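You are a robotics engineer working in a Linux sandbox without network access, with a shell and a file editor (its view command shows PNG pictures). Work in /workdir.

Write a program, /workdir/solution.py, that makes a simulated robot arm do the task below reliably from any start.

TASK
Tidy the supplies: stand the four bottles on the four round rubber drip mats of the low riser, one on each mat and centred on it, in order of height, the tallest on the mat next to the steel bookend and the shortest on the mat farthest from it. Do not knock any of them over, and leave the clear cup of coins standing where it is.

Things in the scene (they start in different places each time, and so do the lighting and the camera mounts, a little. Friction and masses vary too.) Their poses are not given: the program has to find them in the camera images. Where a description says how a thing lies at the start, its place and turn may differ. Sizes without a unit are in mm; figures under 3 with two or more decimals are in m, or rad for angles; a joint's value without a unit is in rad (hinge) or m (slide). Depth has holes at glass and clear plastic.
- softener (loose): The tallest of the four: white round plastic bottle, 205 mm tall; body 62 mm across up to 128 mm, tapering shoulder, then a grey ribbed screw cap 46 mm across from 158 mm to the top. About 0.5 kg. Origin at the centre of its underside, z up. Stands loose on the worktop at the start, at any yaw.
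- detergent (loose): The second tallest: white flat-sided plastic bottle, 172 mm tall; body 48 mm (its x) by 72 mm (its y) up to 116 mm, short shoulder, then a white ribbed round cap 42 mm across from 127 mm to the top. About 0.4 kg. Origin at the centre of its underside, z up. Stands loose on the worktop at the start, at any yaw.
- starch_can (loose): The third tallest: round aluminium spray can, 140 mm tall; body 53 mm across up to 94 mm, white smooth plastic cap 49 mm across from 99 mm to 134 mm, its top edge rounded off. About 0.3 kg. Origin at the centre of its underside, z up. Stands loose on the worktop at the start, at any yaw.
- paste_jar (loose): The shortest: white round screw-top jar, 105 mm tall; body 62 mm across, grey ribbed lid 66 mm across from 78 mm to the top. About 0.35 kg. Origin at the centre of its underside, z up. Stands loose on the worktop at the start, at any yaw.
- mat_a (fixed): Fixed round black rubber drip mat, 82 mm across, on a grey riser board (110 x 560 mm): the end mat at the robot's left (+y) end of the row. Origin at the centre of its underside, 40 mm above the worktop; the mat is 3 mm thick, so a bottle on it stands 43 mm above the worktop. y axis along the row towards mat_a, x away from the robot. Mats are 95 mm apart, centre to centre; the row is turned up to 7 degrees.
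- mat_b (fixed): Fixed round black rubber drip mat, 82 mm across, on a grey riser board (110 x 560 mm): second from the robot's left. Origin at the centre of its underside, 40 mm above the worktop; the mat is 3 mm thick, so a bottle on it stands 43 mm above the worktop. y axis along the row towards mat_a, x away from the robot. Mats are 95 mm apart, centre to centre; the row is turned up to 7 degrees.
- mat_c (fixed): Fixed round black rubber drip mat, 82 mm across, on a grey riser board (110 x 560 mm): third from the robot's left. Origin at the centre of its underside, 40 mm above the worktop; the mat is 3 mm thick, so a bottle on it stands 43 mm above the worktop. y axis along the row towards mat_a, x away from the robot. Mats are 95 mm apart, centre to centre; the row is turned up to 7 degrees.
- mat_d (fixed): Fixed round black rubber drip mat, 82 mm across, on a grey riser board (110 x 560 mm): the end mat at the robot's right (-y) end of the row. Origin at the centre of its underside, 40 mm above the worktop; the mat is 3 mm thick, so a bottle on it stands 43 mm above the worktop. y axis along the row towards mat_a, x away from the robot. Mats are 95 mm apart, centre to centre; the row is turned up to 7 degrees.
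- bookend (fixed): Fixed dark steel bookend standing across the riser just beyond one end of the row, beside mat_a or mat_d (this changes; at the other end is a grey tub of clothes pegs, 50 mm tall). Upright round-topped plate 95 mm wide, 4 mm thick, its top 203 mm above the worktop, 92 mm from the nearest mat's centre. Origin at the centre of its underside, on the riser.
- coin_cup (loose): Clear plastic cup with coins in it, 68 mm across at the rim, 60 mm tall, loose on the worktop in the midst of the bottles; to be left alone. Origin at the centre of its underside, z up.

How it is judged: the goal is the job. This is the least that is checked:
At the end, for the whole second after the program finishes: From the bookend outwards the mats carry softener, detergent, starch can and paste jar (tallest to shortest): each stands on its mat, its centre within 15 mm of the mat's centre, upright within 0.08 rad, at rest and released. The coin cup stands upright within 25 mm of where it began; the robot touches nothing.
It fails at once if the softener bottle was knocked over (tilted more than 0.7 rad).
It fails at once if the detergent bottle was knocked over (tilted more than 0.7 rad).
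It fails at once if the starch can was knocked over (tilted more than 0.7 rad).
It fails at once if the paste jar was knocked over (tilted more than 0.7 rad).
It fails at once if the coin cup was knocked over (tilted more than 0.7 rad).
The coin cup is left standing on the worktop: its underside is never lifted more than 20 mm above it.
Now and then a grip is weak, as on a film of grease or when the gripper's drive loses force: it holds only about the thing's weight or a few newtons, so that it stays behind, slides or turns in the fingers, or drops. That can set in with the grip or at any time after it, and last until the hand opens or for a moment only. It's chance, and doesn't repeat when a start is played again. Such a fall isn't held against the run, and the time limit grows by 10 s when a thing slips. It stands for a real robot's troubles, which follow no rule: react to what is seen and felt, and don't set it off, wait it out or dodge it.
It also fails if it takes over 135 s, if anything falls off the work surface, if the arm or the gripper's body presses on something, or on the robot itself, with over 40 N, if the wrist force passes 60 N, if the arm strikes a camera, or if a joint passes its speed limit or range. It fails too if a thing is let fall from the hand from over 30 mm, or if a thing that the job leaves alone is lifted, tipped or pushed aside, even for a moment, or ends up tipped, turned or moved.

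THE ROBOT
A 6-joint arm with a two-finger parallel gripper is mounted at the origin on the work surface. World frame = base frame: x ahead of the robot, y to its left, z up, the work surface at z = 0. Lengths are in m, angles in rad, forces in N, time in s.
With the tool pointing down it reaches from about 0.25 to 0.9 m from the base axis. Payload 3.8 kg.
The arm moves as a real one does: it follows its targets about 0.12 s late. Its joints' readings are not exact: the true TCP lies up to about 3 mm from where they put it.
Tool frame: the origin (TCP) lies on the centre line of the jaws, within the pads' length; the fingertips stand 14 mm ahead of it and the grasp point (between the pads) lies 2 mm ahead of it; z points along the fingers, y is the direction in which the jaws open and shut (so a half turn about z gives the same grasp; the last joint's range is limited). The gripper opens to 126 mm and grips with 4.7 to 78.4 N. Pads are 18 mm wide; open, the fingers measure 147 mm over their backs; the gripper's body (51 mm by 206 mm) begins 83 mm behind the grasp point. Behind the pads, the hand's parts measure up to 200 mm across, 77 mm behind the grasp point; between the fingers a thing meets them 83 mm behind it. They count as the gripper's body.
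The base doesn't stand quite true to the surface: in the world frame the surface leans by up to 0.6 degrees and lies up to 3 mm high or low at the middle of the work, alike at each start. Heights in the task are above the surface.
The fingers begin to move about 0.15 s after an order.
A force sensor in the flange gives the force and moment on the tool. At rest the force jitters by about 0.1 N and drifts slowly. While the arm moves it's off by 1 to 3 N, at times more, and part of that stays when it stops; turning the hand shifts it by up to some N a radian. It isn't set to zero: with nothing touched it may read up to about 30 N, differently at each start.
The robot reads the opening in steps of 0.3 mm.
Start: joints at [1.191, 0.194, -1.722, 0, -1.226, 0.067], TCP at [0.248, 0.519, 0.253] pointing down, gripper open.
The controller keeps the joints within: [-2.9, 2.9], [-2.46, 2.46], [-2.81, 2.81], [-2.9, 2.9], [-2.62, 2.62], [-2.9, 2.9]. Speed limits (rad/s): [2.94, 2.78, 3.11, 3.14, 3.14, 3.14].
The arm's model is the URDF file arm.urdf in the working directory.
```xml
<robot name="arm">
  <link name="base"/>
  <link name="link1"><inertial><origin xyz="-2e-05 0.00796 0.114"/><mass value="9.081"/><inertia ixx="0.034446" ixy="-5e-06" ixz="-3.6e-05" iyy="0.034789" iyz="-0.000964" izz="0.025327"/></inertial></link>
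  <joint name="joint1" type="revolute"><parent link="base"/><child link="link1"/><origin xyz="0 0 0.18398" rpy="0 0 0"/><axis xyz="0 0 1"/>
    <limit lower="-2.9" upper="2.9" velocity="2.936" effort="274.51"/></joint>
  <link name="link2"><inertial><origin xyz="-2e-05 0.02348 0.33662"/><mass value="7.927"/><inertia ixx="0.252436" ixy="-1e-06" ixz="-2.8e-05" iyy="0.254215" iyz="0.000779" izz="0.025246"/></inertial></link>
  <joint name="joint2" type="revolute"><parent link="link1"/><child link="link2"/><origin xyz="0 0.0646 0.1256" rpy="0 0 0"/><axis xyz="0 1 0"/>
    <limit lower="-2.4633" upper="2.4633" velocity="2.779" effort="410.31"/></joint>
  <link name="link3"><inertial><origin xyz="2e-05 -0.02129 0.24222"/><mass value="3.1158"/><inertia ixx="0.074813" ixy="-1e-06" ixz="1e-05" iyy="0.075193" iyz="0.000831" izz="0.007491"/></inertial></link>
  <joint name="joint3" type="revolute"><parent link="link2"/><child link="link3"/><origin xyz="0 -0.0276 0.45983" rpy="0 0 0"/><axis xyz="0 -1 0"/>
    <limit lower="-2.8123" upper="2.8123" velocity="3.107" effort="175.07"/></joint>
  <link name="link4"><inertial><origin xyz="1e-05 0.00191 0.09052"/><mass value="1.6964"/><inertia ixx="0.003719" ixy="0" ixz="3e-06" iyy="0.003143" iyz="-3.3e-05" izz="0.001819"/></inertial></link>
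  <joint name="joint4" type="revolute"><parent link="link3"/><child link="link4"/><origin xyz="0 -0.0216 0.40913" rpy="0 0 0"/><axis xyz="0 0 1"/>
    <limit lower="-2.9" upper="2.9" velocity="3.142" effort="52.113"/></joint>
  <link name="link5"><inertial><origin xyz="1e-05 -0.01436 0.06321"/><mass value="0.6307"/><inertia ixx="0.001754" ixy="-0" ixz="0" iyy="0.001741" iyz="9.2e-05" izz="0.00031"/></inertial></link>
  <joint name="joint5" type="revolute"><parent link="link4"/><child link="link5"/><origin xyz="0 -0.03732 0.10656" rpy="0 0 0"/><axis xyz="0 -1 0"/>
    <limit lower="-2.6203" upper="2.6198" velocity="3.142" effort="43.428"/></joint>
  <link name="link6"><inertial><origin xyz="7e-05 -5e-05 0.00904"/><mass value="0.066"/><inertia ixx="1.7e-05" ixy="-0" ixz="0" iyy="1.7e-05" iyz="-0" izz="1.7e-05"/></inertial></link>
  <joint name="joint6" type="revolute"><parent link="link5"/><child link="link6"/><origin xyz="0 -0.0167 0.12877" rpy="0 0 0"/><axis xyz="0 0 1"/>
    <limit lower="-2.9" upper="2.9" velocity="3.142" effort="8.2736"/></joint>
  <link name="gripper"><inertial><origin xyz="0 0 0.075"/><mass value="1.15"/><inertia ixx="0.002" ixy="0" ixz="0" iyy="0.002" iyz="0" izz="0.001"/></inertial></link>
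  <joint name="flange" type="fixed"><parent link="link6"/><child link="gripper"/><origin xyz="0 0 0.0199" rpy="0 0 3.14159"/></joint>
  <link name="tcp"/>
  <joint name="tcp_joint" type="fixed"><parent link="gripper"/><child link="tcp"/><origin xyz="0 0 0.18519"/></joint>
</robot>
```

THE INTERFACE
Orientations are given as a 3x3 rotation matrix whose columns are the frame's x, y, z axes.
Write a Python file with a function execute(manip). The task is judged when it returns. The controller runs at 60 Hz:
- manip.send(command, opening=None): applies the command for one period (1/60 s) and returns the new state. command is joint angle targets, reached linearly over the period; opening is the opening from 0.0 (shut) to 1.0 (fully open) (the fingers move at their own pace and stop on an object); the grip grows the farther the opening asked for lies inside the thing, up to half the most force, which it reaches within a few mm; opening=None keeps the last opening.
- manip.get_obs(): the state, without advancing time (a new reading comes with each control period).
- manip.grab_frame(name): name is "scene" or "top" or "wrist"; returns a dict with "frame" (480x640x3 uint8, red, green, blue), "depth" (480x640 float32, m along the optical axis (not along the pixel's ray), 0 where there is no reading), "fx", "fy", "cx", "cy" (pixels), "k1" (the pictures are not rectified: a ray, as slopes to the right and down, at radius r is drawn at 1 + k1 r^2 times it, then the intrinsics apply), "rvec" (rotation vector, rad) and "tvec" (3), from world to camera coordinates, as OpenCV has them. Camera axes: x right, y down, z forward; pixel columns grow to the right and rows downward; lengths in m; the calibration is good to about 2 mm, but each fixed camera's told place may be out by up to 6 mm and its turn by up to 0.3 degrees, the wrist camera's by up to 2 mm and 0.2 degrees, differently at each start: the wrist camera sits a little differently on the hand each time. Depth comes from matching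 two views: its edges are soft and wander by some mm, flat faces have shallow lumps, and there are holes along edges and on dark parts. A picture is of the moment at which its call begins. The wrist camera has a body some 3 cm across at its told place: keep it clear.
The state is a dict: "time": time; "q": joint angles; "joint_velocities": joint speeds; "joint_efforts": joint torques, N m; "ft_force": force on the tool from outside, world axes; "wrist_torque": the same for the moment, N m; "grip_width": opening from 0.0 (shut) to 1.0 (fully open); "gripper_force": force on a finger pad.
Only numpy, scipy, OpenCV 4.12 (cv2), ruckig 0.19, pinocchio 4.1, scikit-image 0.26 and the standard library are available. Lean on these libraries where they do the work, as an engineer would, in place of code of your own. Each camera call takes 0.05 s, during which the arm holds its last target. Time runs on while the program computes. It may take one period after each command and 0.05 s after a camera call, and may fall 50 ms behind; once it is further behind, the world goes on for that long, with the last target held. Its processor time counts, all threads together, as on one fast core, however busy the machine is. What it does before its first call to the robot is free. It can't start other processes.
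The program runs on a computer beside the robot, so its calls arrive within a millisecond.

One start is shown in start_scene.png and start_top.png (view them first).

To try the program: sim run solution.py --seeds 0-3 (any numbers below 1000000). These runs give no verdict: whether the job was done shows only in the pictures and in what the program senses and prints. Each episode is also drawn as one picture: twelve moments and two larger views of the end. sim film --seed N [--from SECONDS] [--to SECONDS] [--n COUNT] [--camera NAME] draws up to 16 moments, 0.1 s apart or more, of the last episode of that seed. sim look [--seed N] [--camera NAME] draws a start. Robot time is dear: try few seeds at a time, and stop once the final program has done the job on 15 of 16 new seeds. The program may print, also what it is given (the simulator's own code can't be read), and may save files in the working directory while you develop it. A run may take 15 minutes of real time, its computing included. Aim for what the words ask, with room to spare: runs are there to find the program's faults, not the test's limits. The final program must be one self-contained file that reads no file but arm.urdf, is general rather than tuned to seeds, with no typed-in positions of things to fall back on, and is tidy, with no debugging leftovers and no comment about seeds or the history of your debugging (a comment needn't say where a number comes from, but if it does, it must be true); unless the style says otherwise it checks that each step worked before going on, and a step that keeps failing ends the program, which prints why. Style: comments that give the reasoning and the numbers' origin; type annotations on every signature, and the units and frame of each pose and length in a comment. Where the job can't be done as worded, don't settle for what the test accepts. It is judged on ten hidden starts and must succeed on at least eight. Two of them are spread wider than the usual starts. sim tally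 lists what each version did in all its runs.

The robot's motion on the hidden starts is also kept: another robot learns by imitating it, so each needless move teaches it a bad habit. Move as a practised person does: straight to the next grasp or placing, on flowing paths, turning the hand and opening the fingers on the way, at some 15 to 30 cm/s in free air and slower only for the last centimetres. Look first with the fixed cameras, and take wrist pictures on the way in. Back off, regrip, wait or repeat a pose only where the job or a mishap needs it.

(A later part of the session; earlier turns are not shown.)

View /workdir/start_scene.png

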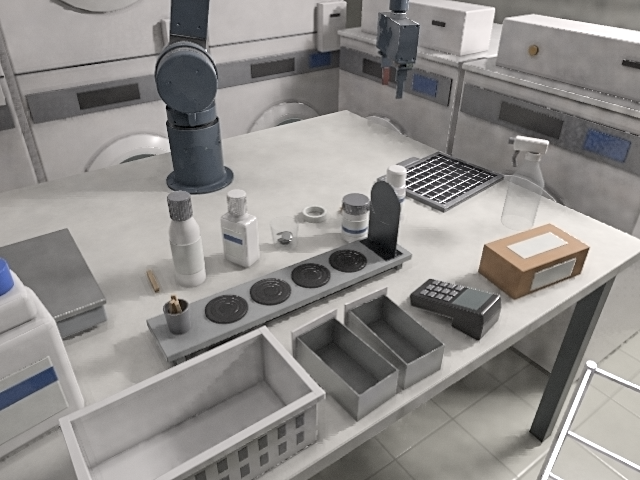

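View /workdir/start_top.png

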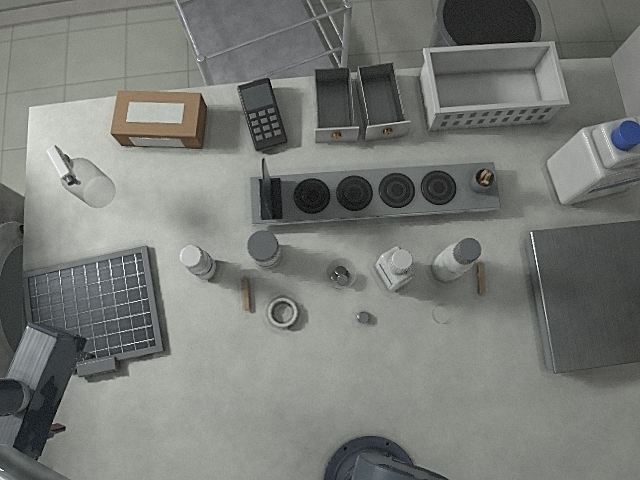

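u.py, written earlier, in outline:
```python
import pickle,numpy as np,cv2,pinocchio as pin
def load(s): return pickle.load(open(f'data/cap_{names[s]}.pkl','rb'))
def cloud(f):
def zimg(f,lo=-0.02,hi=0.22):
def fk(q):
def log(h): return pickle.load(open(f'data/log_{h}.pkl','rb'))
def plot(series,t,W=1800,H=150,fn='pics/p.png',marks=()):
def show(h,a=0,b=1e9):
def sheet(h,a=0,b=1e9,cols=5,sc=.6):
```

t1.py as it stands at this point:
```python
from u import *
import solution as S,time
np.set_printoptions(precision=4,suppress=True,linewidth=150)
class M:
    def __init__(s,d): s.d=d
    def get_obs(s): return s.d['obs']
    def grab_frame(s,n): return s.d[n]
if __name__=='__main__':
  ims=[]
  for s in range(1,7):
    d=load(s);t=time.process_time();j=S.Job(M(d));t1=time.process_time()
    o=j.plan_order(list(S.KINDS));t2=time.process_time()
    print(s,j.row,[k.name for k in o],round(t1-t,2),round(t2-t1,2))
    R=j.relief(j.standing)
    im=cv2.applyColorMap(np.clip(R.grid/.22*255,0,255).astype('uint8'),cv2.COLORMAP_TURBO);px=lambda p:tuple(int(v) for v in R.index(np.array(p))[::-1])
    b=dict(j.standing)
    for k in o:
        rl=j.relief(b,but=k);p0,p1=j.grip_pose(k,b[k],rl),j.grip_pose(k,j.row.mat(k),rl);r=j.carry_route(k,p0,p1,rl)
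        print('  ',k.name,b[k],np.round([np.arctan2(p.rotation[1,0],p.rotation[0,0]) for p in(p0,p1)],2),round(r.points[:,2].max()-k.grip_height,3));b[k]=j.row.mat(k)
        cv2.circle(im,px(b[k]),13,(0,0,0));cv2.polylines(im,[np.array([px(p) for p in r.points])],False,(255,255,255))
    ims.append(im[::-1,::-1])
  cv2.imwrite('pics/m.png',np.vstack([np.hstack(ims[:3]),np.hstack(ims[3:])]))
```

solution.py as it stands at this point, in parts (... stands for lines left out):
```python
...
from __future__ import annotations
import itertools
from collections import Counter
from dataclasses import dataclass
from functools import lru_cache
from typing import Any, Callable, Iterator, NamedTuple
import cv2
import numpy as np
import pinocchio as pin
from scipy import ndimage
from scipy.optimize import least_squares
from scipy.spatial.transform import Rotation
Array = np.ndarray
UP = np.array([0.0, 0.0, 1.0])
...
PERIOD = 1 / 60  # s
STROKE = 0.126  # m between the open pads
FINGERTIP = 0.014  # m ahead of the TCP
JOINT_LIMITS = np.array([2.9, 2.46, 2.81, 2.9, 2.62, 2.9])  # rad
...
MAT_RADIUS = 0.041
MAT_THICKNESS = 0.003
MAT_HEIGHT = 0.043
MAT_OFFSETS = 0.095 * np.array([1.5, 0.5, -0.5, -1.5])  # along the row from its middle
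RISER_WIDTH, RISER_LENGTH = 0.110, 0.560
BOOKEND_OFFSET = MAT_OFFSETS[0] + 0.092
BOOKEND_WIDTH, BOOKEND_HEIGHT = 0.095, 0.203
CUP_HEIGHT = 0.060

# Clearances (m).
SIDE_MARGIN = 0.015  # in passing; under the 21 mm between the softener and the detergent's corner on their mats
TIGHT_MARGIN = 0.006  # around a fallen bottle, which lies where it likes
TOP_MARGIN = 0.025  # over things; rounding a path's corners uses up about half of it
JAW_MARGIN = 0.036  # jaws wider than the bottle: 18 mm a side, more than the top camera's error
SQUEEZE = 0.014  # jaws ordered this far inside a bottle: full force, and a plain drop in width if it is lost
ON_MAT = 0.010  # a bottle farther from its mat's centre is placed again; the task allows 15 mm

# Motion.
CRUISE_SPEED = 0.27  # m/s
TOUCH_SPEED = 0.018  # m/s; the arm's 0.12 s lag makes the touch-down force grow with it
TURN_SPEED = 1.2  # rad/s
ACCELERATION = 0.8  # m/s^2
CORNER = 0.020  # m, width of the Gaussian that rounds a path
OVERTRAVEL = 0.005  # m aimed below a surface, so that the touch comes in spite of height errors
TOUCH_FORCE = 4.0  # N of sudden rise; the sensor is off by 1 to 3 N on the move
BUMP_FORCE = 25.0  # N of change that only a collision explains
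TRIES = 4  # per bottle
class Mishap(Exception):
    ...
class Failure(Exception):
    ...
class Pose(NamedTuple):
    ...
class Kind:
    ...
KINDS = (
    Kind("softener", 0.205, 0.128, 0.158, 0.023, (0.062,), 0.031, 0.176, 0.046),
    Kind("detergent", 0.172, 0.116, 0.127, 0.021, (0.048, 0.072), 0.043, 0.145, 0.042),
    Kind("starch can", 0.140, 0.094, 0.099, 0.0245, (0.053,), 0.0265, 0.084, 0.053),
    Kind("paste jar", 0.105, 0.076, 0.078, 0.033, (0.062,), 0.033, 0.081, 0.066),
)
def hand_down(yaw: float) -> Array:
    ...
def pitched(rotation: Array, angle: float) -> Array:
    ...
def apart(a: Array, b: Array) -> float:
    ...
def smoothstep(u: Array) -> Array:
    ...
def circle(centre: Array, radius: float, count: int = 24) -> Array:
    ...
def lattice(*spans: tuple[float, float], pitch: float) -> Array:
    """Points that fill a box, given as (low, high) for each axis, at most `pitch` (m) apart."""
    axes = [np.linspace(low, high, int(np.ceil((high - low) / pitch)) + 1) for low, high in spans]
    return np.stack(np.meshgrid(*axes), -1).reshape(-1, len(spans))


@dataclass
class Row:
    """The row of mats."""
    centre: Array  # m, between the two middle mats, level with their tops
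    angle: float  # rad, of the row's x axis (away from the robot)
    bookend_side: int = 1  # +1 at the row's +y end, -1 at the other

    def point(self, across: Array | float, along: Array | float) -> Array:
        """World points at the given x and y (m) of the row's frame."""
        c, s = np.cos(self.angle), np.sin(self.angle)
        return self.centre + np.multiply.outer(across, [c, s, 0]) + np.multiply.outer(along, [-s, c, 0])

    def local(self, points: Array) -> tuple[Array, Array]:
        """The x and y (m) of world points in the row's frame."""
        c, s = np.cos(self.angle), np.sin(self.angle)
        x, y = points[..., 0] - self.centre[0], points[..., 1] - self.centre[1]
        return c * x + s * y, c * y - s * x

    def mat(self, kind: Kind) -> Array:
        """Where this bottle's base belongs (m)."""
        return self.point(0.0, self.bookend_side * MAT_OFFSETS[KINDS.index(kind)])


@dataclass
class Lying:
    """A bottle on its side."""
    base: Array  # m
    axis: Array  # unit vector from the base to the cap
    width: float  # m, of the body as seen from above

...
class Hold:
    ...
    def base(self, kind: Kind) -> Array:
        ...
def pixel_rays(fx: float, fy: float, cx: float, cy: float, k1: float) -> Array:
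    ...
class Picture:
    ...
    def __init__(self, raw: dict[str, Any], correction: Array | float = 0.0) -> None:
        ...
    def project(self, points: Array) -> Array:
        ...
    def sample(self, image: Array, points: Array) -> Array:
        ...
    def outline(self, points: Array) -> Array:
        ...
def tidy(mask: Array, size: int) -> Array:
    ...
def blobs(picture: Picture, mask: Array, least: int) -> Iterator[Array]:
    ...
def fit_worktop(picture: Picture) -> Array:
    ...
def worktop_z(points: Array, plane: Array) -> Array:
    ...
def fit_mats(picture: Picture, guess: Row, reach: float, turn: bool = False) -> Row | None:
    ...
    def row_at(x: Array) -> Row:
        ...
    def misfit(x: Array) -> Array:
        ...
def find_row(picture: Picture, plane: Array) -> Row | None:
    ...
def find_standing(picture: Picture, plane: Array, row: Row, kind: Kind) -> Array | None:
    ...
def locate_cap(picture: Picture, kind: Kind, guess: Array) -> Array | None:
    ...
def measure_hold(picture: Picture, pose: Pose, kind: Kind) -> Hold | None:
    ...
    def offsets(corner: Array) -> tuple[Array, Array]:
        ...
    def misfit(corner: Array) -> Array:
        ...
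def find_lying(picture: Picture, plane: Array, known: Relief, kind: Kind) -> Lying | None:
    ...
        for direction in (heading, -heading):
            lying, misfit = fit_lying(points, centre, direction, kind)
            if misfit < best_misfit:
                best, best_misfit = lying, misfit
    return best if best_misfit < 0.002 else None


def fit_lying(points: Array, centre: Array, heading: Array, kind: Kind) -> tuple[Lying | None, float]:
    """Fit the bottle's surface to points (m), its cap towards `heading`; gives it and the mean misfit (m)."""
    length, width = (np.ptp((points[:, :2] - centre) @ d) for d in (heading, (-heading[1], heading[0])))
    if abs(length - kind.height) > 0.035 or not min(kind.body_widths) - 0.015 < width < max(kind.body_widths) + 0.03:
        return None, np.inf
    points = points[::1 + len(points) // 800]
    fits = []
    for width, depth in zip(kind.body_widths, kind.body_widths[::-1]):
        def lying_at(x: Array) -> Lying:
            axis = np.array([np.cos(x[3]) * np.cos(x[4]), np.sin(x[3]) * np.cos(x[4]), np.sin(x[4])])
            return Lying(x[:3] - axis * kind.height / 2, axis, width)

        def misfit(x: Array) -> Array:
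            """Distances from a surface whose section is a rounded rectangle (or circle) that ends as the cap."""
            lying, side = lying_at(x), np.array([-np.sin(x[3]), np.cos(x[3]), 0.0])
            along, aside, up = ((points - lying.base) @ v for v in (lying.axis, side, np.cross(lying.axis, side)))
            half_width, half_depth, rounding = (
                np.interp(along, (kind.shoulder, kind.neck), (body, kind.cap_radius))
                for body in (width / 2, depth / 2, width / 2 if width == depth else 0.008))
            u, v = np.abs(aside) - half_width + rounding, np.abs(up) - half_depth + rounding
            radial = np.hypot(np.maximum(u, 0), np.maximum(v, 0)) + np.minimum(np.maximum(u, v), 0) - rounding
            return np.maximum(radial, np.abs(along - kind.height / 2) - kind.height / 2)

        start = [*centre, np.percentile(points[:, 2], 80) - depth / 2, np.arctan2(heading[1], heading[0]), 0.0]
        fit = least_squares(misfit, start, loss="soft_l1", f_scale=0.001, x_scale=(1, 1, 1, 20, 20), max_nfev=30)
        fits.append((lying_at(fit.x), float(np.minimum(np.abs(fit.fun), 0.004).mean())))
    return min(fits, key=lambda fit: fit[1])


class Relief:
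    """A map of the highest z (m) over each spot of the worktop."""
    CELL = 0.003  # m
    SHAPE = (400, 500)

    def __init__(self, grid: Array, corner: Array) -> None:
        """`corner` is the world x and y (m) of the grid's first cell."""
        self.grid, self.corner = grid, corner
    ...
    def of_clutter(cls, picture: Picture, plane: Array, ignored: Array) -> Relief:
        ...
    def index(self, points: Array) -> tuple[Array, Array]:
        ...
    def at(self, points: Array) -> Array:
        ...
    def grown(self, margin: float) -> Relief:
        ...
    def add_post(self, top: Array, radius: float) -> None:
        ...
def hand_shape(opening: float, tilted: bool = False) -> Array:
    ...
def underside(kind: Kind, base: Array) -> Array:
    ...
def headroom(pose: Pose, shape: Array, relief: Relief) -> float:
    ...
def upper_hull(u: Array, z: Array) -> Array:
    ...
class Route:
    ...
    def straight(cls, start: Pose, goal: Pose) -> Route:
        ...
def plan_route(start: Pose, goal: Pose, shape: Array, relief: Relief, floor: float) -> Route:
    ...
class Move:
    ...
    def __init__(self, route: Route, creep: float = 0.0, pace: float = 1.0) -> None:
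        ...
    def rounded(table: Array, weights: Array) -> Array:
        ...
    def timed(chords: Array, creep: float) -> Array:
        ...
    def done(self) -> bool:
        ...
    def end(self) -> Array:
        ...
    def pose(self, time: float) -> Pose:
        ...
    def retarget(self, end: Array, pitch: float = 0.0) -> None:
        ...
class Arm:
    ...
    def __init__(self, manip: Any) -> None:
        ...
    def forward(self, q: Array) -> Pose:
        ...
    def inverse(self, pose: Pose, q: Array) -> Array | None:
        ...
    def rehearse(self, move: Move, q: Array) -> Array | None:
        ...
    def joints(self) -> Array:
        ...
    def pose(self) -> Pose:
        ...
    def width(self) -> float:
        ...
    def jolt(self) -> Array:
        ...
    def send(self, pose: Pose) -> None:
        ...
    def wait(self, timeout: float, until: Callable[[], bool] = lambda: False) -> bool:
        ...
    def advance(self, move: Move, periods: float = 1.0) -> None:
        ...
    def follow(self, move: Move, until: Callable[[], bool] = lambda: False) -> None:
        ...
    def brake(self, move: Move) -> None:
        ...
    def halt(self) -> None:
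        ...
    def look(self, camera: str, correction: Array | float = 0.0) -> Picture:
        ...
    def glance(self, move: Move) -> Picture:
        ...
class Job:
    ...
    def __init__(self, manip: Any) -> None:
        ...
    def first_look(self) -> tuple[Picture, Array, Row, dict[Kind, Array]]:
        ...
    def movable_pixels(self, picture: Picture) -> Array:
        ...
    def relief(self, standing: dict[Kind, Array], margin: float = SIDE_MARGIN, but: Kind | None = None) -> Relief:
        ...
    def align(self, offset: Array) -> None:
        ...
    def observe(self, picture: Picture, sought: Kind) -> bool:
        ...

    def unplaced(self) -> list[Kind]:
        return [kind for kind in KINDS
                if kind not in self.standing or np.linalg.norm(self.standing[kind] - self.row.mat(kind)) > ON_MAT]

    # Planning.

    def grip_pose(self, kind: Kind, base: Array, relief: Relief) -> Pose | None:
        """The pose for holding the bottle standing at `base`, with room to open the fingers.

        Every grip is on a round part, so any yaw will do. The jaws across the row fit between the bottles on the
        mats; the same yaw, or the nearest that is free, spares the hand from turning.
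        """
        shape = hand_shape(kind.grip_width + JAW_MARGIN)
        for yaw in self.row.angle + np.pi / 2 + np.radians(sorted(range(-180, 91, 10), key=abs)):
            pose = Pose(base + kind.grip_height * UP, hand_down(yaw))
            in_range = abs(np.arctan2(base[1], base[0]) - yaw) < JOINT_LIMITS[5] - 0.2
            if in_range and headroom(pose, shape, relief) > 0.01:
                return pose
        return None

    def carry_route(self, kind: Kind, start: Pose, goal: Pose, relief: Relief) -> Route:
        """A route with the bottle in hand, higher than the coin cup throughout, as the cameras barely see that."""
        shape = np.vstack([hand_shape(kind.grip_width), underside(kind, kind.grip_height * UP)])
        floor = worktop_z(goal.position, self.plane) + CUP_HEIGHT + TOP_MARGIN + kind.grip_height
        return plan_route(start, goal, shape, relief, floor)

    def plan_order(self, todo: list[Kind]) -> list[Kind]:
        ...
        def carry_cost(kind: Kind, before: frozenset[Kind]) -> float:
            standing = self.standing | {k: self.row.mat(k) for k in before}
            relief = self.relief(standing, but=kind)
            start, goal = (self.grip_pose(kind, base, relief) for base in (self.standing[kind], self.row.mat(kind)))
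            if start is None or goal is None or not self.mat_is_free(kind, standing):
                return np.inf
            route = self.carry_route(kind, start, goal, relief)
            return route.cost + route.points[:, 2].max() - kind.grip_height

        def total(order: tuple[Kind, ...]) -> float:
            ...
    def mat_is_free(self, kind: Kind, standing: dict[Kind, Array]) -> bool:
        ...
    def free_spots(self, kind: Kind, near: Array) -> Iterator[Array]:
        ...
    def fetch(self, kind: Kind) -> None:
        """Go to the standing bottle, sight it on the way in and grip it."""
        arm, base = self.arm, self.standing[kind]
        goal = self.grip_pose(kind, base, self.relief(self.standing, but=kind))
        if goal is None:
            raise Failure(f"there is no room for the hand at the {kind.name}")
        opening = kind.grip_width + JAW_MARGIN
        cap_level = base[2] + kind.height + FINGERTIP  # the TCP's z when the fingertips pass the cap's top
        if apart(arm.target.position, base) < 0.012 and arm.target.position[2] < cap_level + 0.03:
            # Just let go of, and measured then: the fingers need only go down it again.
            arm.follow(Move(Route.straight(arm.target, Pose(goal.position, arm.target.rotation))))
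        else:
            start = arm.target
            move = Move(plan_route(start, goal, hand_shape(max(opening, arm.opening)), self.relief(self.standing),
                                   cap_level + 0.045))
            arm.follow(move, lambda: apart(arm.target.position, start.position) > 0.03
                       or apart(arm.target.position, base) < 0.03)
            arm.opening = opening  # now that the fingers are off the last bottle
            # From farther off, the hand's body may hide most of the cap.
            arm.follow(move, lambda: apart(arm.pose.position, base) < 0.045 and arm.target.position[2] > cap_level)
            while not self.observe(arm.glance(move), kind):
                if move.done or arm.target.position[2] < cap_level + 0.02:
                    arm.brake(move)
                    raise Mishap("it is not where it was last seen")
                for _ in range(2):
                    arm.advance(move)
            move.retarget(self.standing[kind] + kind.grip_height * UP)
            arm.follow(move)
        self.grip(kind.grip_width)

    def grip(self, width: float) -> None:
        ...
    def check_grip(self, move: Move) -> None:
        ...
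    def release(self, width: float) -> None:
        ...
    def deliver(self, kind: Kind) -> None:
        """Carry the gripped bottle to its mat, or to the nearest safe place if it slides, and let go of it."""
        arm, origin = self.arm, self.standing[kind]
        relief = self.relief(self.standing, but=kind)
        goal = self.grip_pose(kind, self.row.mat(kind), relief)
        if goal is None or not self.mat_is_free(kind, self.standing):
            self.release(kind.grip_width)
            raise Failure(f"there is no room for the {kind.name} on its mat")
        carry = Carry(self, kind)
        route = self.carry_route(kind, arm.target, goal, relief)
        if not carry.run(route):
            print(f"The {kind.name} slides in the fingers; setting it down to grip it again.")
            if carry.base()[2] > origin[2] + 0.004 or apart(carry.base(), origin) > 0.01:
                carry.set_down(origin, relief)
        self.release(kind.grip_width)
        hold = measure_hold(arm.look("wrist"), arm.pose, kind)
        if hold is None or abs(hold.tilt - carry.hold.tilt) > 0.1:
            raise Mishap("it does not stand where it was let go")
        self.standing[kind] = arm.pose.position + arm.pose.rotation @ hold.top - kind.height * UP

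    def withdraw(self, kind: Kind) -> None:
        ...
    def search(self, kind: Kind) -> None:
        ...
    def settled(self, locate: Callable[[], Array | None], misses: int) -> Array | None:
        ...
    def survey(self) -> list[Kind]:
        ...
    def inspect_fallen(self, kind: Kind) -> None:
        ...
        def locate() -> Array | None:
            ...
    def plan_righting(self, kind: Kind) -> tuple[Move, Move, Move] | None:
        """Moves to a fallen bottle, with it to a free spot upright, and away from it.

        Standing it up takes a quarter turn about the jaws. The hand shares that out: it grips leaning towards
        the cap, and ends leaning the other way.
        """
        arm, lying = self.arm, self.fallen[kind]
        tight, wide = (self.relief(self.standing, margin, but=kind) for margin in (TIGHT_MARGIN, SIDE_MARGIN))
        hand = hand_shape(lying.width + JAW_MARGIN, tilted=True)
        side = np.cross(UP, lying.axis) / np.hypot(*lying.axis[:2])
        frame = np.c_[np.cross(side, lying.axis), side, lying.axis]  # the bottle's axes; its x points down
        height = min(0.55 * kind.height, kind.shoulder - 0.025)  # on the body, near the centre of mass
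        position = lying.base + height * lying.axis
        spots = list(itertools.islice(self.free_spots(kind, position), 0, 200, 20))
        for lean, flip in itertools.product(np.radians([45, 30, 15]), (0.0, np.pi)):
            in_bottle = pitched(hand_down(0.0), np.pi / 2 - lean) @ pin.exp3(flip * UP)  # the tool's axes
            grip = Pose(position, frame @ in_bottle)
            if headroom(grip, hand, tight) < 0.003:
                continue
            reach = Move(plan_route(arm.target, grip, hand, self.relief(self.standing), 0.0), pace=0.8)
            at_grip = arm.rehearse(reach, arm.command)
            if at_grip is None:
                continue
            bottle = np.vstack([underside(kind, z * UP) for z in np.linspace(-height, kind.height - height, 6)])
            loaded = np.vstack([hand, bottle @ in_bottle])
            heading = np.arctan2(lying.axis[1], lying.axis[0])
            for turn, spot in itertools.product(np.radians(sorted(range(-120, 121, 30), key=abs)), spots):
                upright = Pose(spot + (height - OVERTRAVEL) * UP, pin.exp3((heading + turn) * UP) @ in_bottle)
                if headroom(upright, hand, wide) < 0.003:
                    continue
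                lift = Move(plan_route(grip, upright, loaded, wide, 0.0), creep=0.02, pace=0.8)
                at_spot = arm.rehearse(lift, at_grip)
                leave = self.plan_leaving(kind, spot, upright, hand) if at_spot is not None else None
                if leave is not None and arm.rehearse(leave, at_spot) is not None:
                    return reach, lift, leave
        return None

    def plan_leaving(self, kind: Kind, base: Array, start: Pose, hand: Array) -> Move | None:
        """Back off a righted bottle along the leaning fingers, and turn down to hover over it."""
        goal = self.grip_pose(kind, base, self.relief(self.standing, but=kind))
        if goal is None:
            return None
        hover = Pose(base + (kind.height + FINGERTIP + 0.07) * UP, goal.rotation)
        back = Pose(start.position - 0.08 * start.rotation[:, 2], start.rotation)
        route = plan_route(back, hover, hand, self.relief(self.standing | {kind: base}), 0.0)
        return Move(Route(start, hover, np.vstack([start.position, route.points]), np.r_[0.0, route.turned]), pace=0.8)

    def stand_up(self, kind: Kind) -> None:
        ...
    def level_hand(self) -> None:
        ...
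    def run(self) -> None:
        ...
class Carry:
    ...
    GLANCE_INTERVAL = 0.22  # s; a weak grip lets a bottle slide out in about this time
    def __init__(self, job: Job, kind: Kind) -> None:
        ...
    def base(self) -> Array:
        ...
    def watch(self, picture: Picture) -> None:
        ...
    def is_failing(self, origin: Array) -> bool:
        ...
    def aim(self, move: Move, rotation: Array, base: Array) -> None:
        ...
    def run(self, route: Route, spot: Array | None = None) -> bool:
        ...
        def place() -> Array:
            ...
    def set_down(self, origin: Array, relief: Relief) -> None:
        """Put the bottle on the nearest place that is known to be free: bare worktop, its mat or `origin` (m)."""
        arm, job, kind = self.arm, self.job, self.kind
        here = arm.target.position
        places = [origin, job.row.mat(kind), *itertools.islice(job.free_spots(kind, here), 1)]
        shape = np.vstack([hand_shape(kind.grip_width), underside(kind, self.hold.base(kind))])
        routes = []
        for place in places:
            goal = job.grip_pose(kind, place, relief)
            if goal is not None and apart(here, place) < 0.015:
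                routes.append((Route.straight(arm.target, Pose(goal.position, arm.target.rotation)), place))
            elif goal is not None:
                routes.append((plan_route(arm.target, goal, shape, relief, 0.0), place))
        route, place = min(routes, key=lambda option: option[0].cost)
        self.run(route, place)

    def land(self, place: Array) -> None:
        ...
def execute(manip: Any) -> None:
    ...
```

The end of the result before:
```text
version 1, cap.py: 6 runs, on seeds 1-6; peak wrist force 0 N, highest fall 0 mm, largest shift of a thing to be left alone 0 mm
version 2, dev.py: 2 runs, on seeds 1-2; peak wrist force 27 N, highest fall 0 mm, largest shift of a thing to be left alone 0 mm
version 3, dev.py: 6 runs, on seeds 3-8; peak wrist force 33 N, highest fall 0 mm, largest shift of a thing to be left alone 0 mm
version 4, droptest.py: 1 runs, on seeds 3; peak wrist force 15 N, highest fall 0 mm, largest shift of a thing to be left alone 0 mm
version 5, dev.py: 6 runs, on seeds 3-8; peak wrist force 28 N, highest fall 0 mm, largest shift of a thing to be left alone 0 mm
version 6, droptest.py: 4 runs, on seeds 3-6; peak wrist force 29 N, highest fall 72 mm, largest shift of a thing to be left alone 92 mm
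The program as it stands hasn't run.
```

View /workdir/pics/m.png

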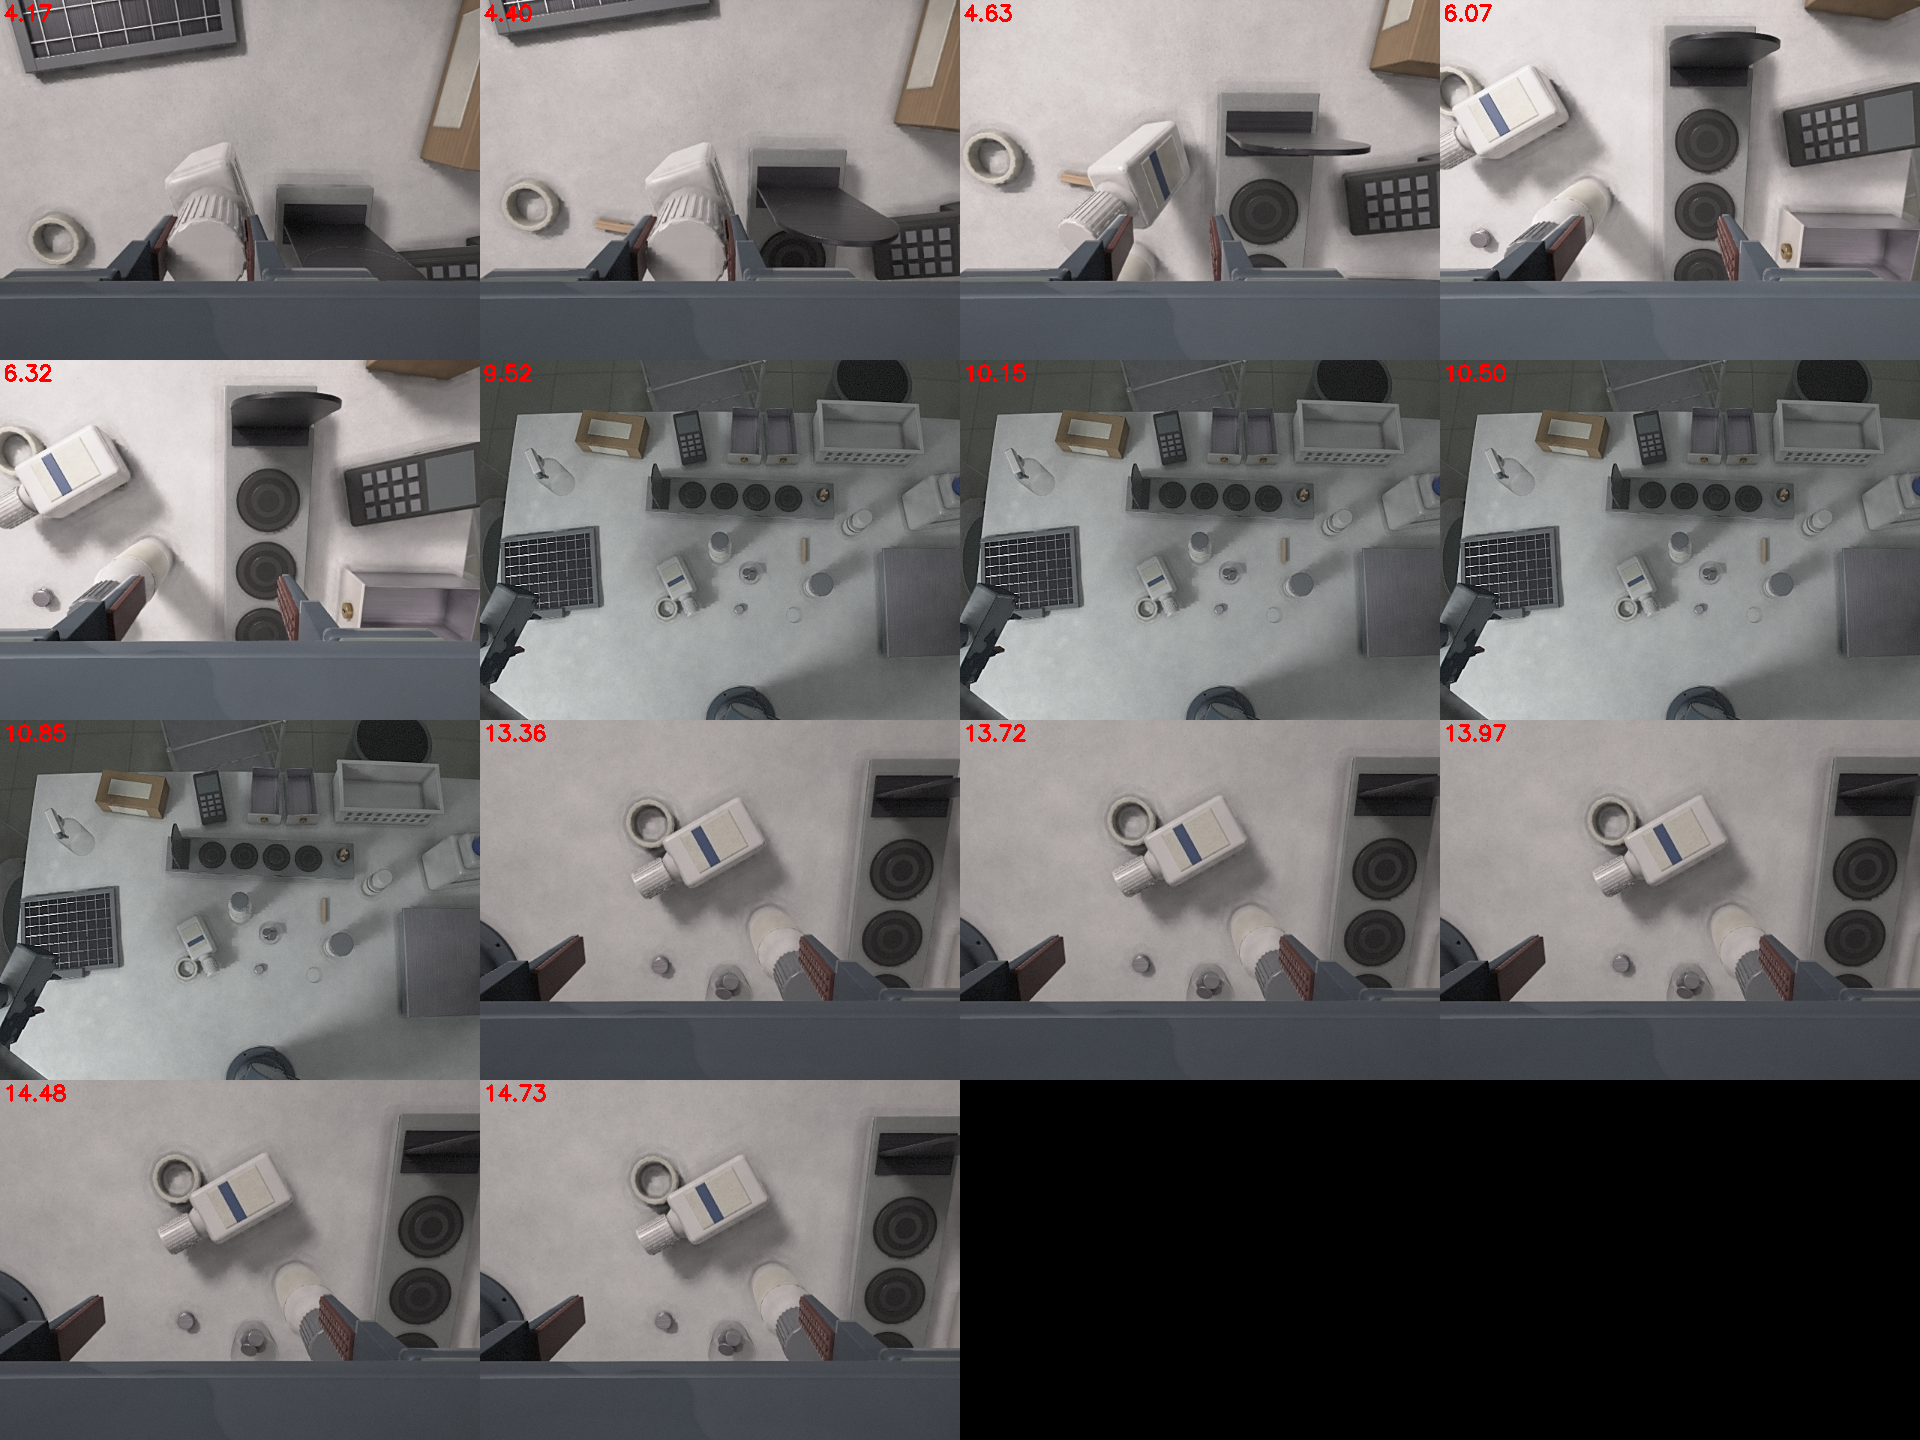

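```bash
cd /workdir; cat > ed4.py <<'E'
s=open('solution.py').read()
def rep(a,b):
    global s
    assert s.count(a)==1,a
    s=s.replace(a,b)
rep('''    width: float  # m, of the body as seen from above
''','''    side: Array  # unit vector across it, as level as its flat sides allow
    width: float  # m, of the body along `side`
''')
a=s.index('def fit_lying');b=s.index('class Relief')
s=s[:a]+'''def fit_lying(points: Array, centre: Array, heading: Array, kind: Kind) -> tuple[Lying | None, float]:
    """Fit the bottle's surface to points (m), its cap towards `heading`; gives it and the mean misfit (m)."""
    length, breadth = (np.ptp((points[:, :2] - centre) @ d) for d in (heading, (-heading[1], heading[0])))
    if abs(length - kind.height) > 0.035 or not -0.015 < breadth - min(kind.body_widths) < 0.06:
        return None, np.inf
    points = points[::1 + len(points) // 800]
    fits = []
    for width, depth in zip(kind.body_widths, kind.body_widths[::-1]):
        def lying_at(x: Array) -> Lying:
            """From the middle's position (m), then yaw, pitch and roll (rad); a round bottle needs no roll."""
            axis, side, _ = pin.rpy.rpyToMatrix(x[5] if width != depth else 0.0, x[4], x[3]).T
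            return Lying(x[:3] - axis * kind.height / 2, axis, side, width)

        def misfit(x: Array) -> Array:
            """Distances from a surface whose section is a rounded rectangle (or circle) that ends as the cap."""
            lying = lying_at(x)
            along, aside, up = ((points - lying.base) @ v
                                for v in (lying.axis, lying.side, np.cross(lying.axis, lying.side)))
            half_width, half_depth, rounding = (
                np.interp(along, (kind.shoulder, kind.neck), (body, kind.cap_radius))
                for body in (width / 2, depth / 2, width / 2 if width == depth else 0.008))
            u, v = np.abs(aside) - half_width + rounding, np.abs(up) - half_depth + rounding
            radial = np.hypot(np.maximum(u, 0), np.maximum(v, 0)) + np.minimum(np.maximum(u, v), 0) - rounding
            return np.maximum(radial, np.abs(along - kind.height / 2) - kind.height / 2)

        start = [*centre, np.percentile(points[:, 2], 70) - depth / 2, np.arctan2(heading[1], heading[0]), 0.0, 0.0]
        fit = least_squares(misfit, start, loss="soft_l1", f_scale=0.001, x_scale=(1, 1, 1, 20, 20, 20), max_nfev=30)
        fits.append((lying_at(fit.x), float(np.minimum(np.abs(fit.fun), 0.004).mean())))
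    return min(fits, key=lambda fit: fit[1])


'''+s[b:]
rep('''        side = np.cross(UP, lying.axis) / np.hypot(*lying.axis[:2])
        frame = np.c_[np.cross(side, lying.axis), side, lying.axis]''','''        frame = np.c_[np.cross(lying.side, lying.axis), lying.side, lying.axis]''')
a=s.index('    def grip_pose');b=s.index('    def carry_route')
s=s[:a]+'''    def grip_pose(self, kind: Kind, base: Array, standing: dict[Kind, Array]) -> Pose | None:
        """The pose for holding the bottle at `base` (m) among the others, with room to open the fingers.

        Every grip is on a round part, so any yaw will do. The jaws across the row fit between the bottles on the
        mats; the same yaw, or the nearest that is free, spares the hand from turning.
        """
        shape = hand_shape(kind.grip_width + JAW_MARGIN)
        for margin in (SIDE_MARGIN, TIGHT_MARGIN):
            relief = self.relief(standing, margin, but=kind)
            for yaw in self.row.angle + np.pi / 2 + np.radians(sorted(range(-270, 91, 10), key=abs)):
                pose = Pose(base + kind.grip_height * UP, hand_down(yaw))
                in_range = abs(np.arctan2(base[1], base[0]) - yaw) < JOINT_LIMITS[5] - 0.2
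                if in_range and headroom(pose, shape, relief) > 0.01:
                    return pose
        return None

'''+s[b:]
rep('''            relief = self.relief(standing, but=kind)
            start, goal = (self.grip_pose(kind, base, relief) for base in (self.standing[kind], self.row.mat(kind)))''','''            start, goal = (self.grip_pose(kind, base, standing) for base in (standing[kind], self.row.mat(kind)))''')
rep('''                return np.inf
            route = self.carry_route(kind, start, goal, relief)''','''                return 100.0  # worse than any order that works
            route = self.carry_route(kind, start, goal, self.relief(standing, but=kind))''')
s=s.replace('self.grip_pose(kind, base, self.relief(self.standing, but=kind))','self.grip_pose(kind, base, self.standing)')
rep('self.grip_pose(kind, self.row.mat(kind), relief)','self.grip_pose(kind, self.row.mat(kind), self.standing)')
rep('job.grip_pose(kind, place, relief)','job.grip_pose(kind, place, job.standing)')
rep("around a fallen bottle, which lies where it likes","where a bottle leaves no more, as a dropped one may")
open('solution.py','w').write(s)
E
python3 ed4.py; cat > t2.py <<'E'
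from u import *
import solution as S,time
from t1 import M
def job(h):
    rows,pics=log(h);return S.Job(M({'obs':pics[0][1],'top':pics[0][2],'wrist':pics[1][2]})),pics
j,pics=job('357b30');k=S.KINDS[2]
p=S.Picture([f for n,o,f in pics if 5.5<o['time']<7][-1]);b=S.find_standing(p,j.plane,j.row,k);print(b,j.row.local(b));j.standing[k]=b
print(j.grip_pose(k,b,j.standing),[x.name for x in j.plan_order(list(S.KINDS))])
of=S.fit_lying
def fl(*a):
    r=of(*a)
    if r[0]: print('     fit',round(r[1]*1000,2),r[0].axis.round(2),r[0].side.round(2),r[0].width)
    return r
S.fit_lying=fl
for h,k,t0,t1 in(('94a5c0',S.KINDS[1],9,14),('d85bc3',S.KINDS[0],8,12)):
  j,pics=job(h);j.standing.pop(k)
  for n,o,f in pics:
    if t0<o['time']<t1:
        print(n,o['time']);l=S.find_lying(S.Picture(f),j.plane,j.relief(j.standing,S.TIGHT_MARGIN),k);q=o['q']
  j.fallen[k]=l;j.arm.command=q;j.arm.target=j.arm.forward(q);t=time.time();m=j.plan_righting(k);print(m and [x.times[-1] for x in m],time.time()-t)
E
OMP_NUM_THREADS=1 python3 t2.py
```

```text
[0.5815 0.2192 0.0008] (np.float64(-0.08276091357668768), np.float64(0.22603651927069804))
Pose(position=array([0.5815, 0.2192, 0.0848]), rotation=array([[ 0.8916,  0.4528,  0.    ],
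       [ 0.4528, -0.8916,  0.    ],
       [ 0.    ,  0.    , -1.    ]])) ['paste jar', 'softener', 'starch can', 'detergent']
top 9.5167
     fit 1.42 [-0.88 -0.47  0.08] [ 0.48 -0.86  0.16] 0.072
     fit 2.26 [ 0.89  0.45 -0.  ] [-0.44  0.88 -0.16] 0.072
top 10.15
     fit 1.38 [-0.88 -0.47  0.09] [ 0.47 -0.87  0.16] 0.072
     fit 2.3 [ 0.91  0.41 -0.01] [-0.41  0.9  -0.16] 0.072
top 10.5
     fit 1.42 [-0.89 -0.46  0.09] [ 0.46 -0.87  0.16] 0.072
     fit 2.34 [ 0.9   0.44 -0.02] [-0.44  0.89 -0.14] 0.072
top 10.85
     fit 1.46 [-0.87 -0.49  0.08] [ 0.5  -0.85  0.16] 0.072
     fit 2.29 [0.91 0.42 0.01] [-0.41  0.89 -0.17] 0.072
wrist 13.3583
     fit 0.94 [-0.88 -0.46  0.08] [ 0.47 -0.87  0.17] 0.072
     fit 2.11 [ 0.88  0.47 -0.01] [-0.46  0.87 -0.16] 0.072
wrist 13.7167
     fit 0.99 [-0.89 -0.46  0.08] [ 0.46 -0.87  0.17] 0.072
     fit 2.14 [ 0.9   0.44 -0.01] [-0.44  0.88 -0.16] 0.072
wrist 13.9667
     fit 1.0 [-0.88 -0.46  0.08] [ 0.47 -0.87  0.17] 0.072
     fit 2.18 [ 0.9   0.44 -0.  ] [-0.44  0.88 -0.16] 0.072
None 0.045786142349243164
top 8.7083
     fit 1.16 [ 0.31  0.95 -0.03] [-0.95  0.31 -0.  ] 0.062
     fit 1.94 [-0.32 -0.94  0.14] [ 0.95 -0.32  0.  ] 0.062
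wrist 11.075
     fit 0.84 [ 0.29  0.96 -0.01] [-0.96  0.29 -0.  ] 0.062
     fit 1.82 [-0.29 -0.95  0.13] [ 0.96 -0.29  0.  ] 0.062
wrist 11.4167
     fit 0.85 [ 0.29  0.96 -0.01] [-0.96  0.29 -0.  ] 0.062
     fit 1.85 [-0.29 -0.95  0.13] [ 0.96 -0.3   0.  ] 0.062
[np.float64(2.4166666666666665), np.float64(4.416666666666667), np.float64(2.5833333333333335)] 0.03997969627380371
```

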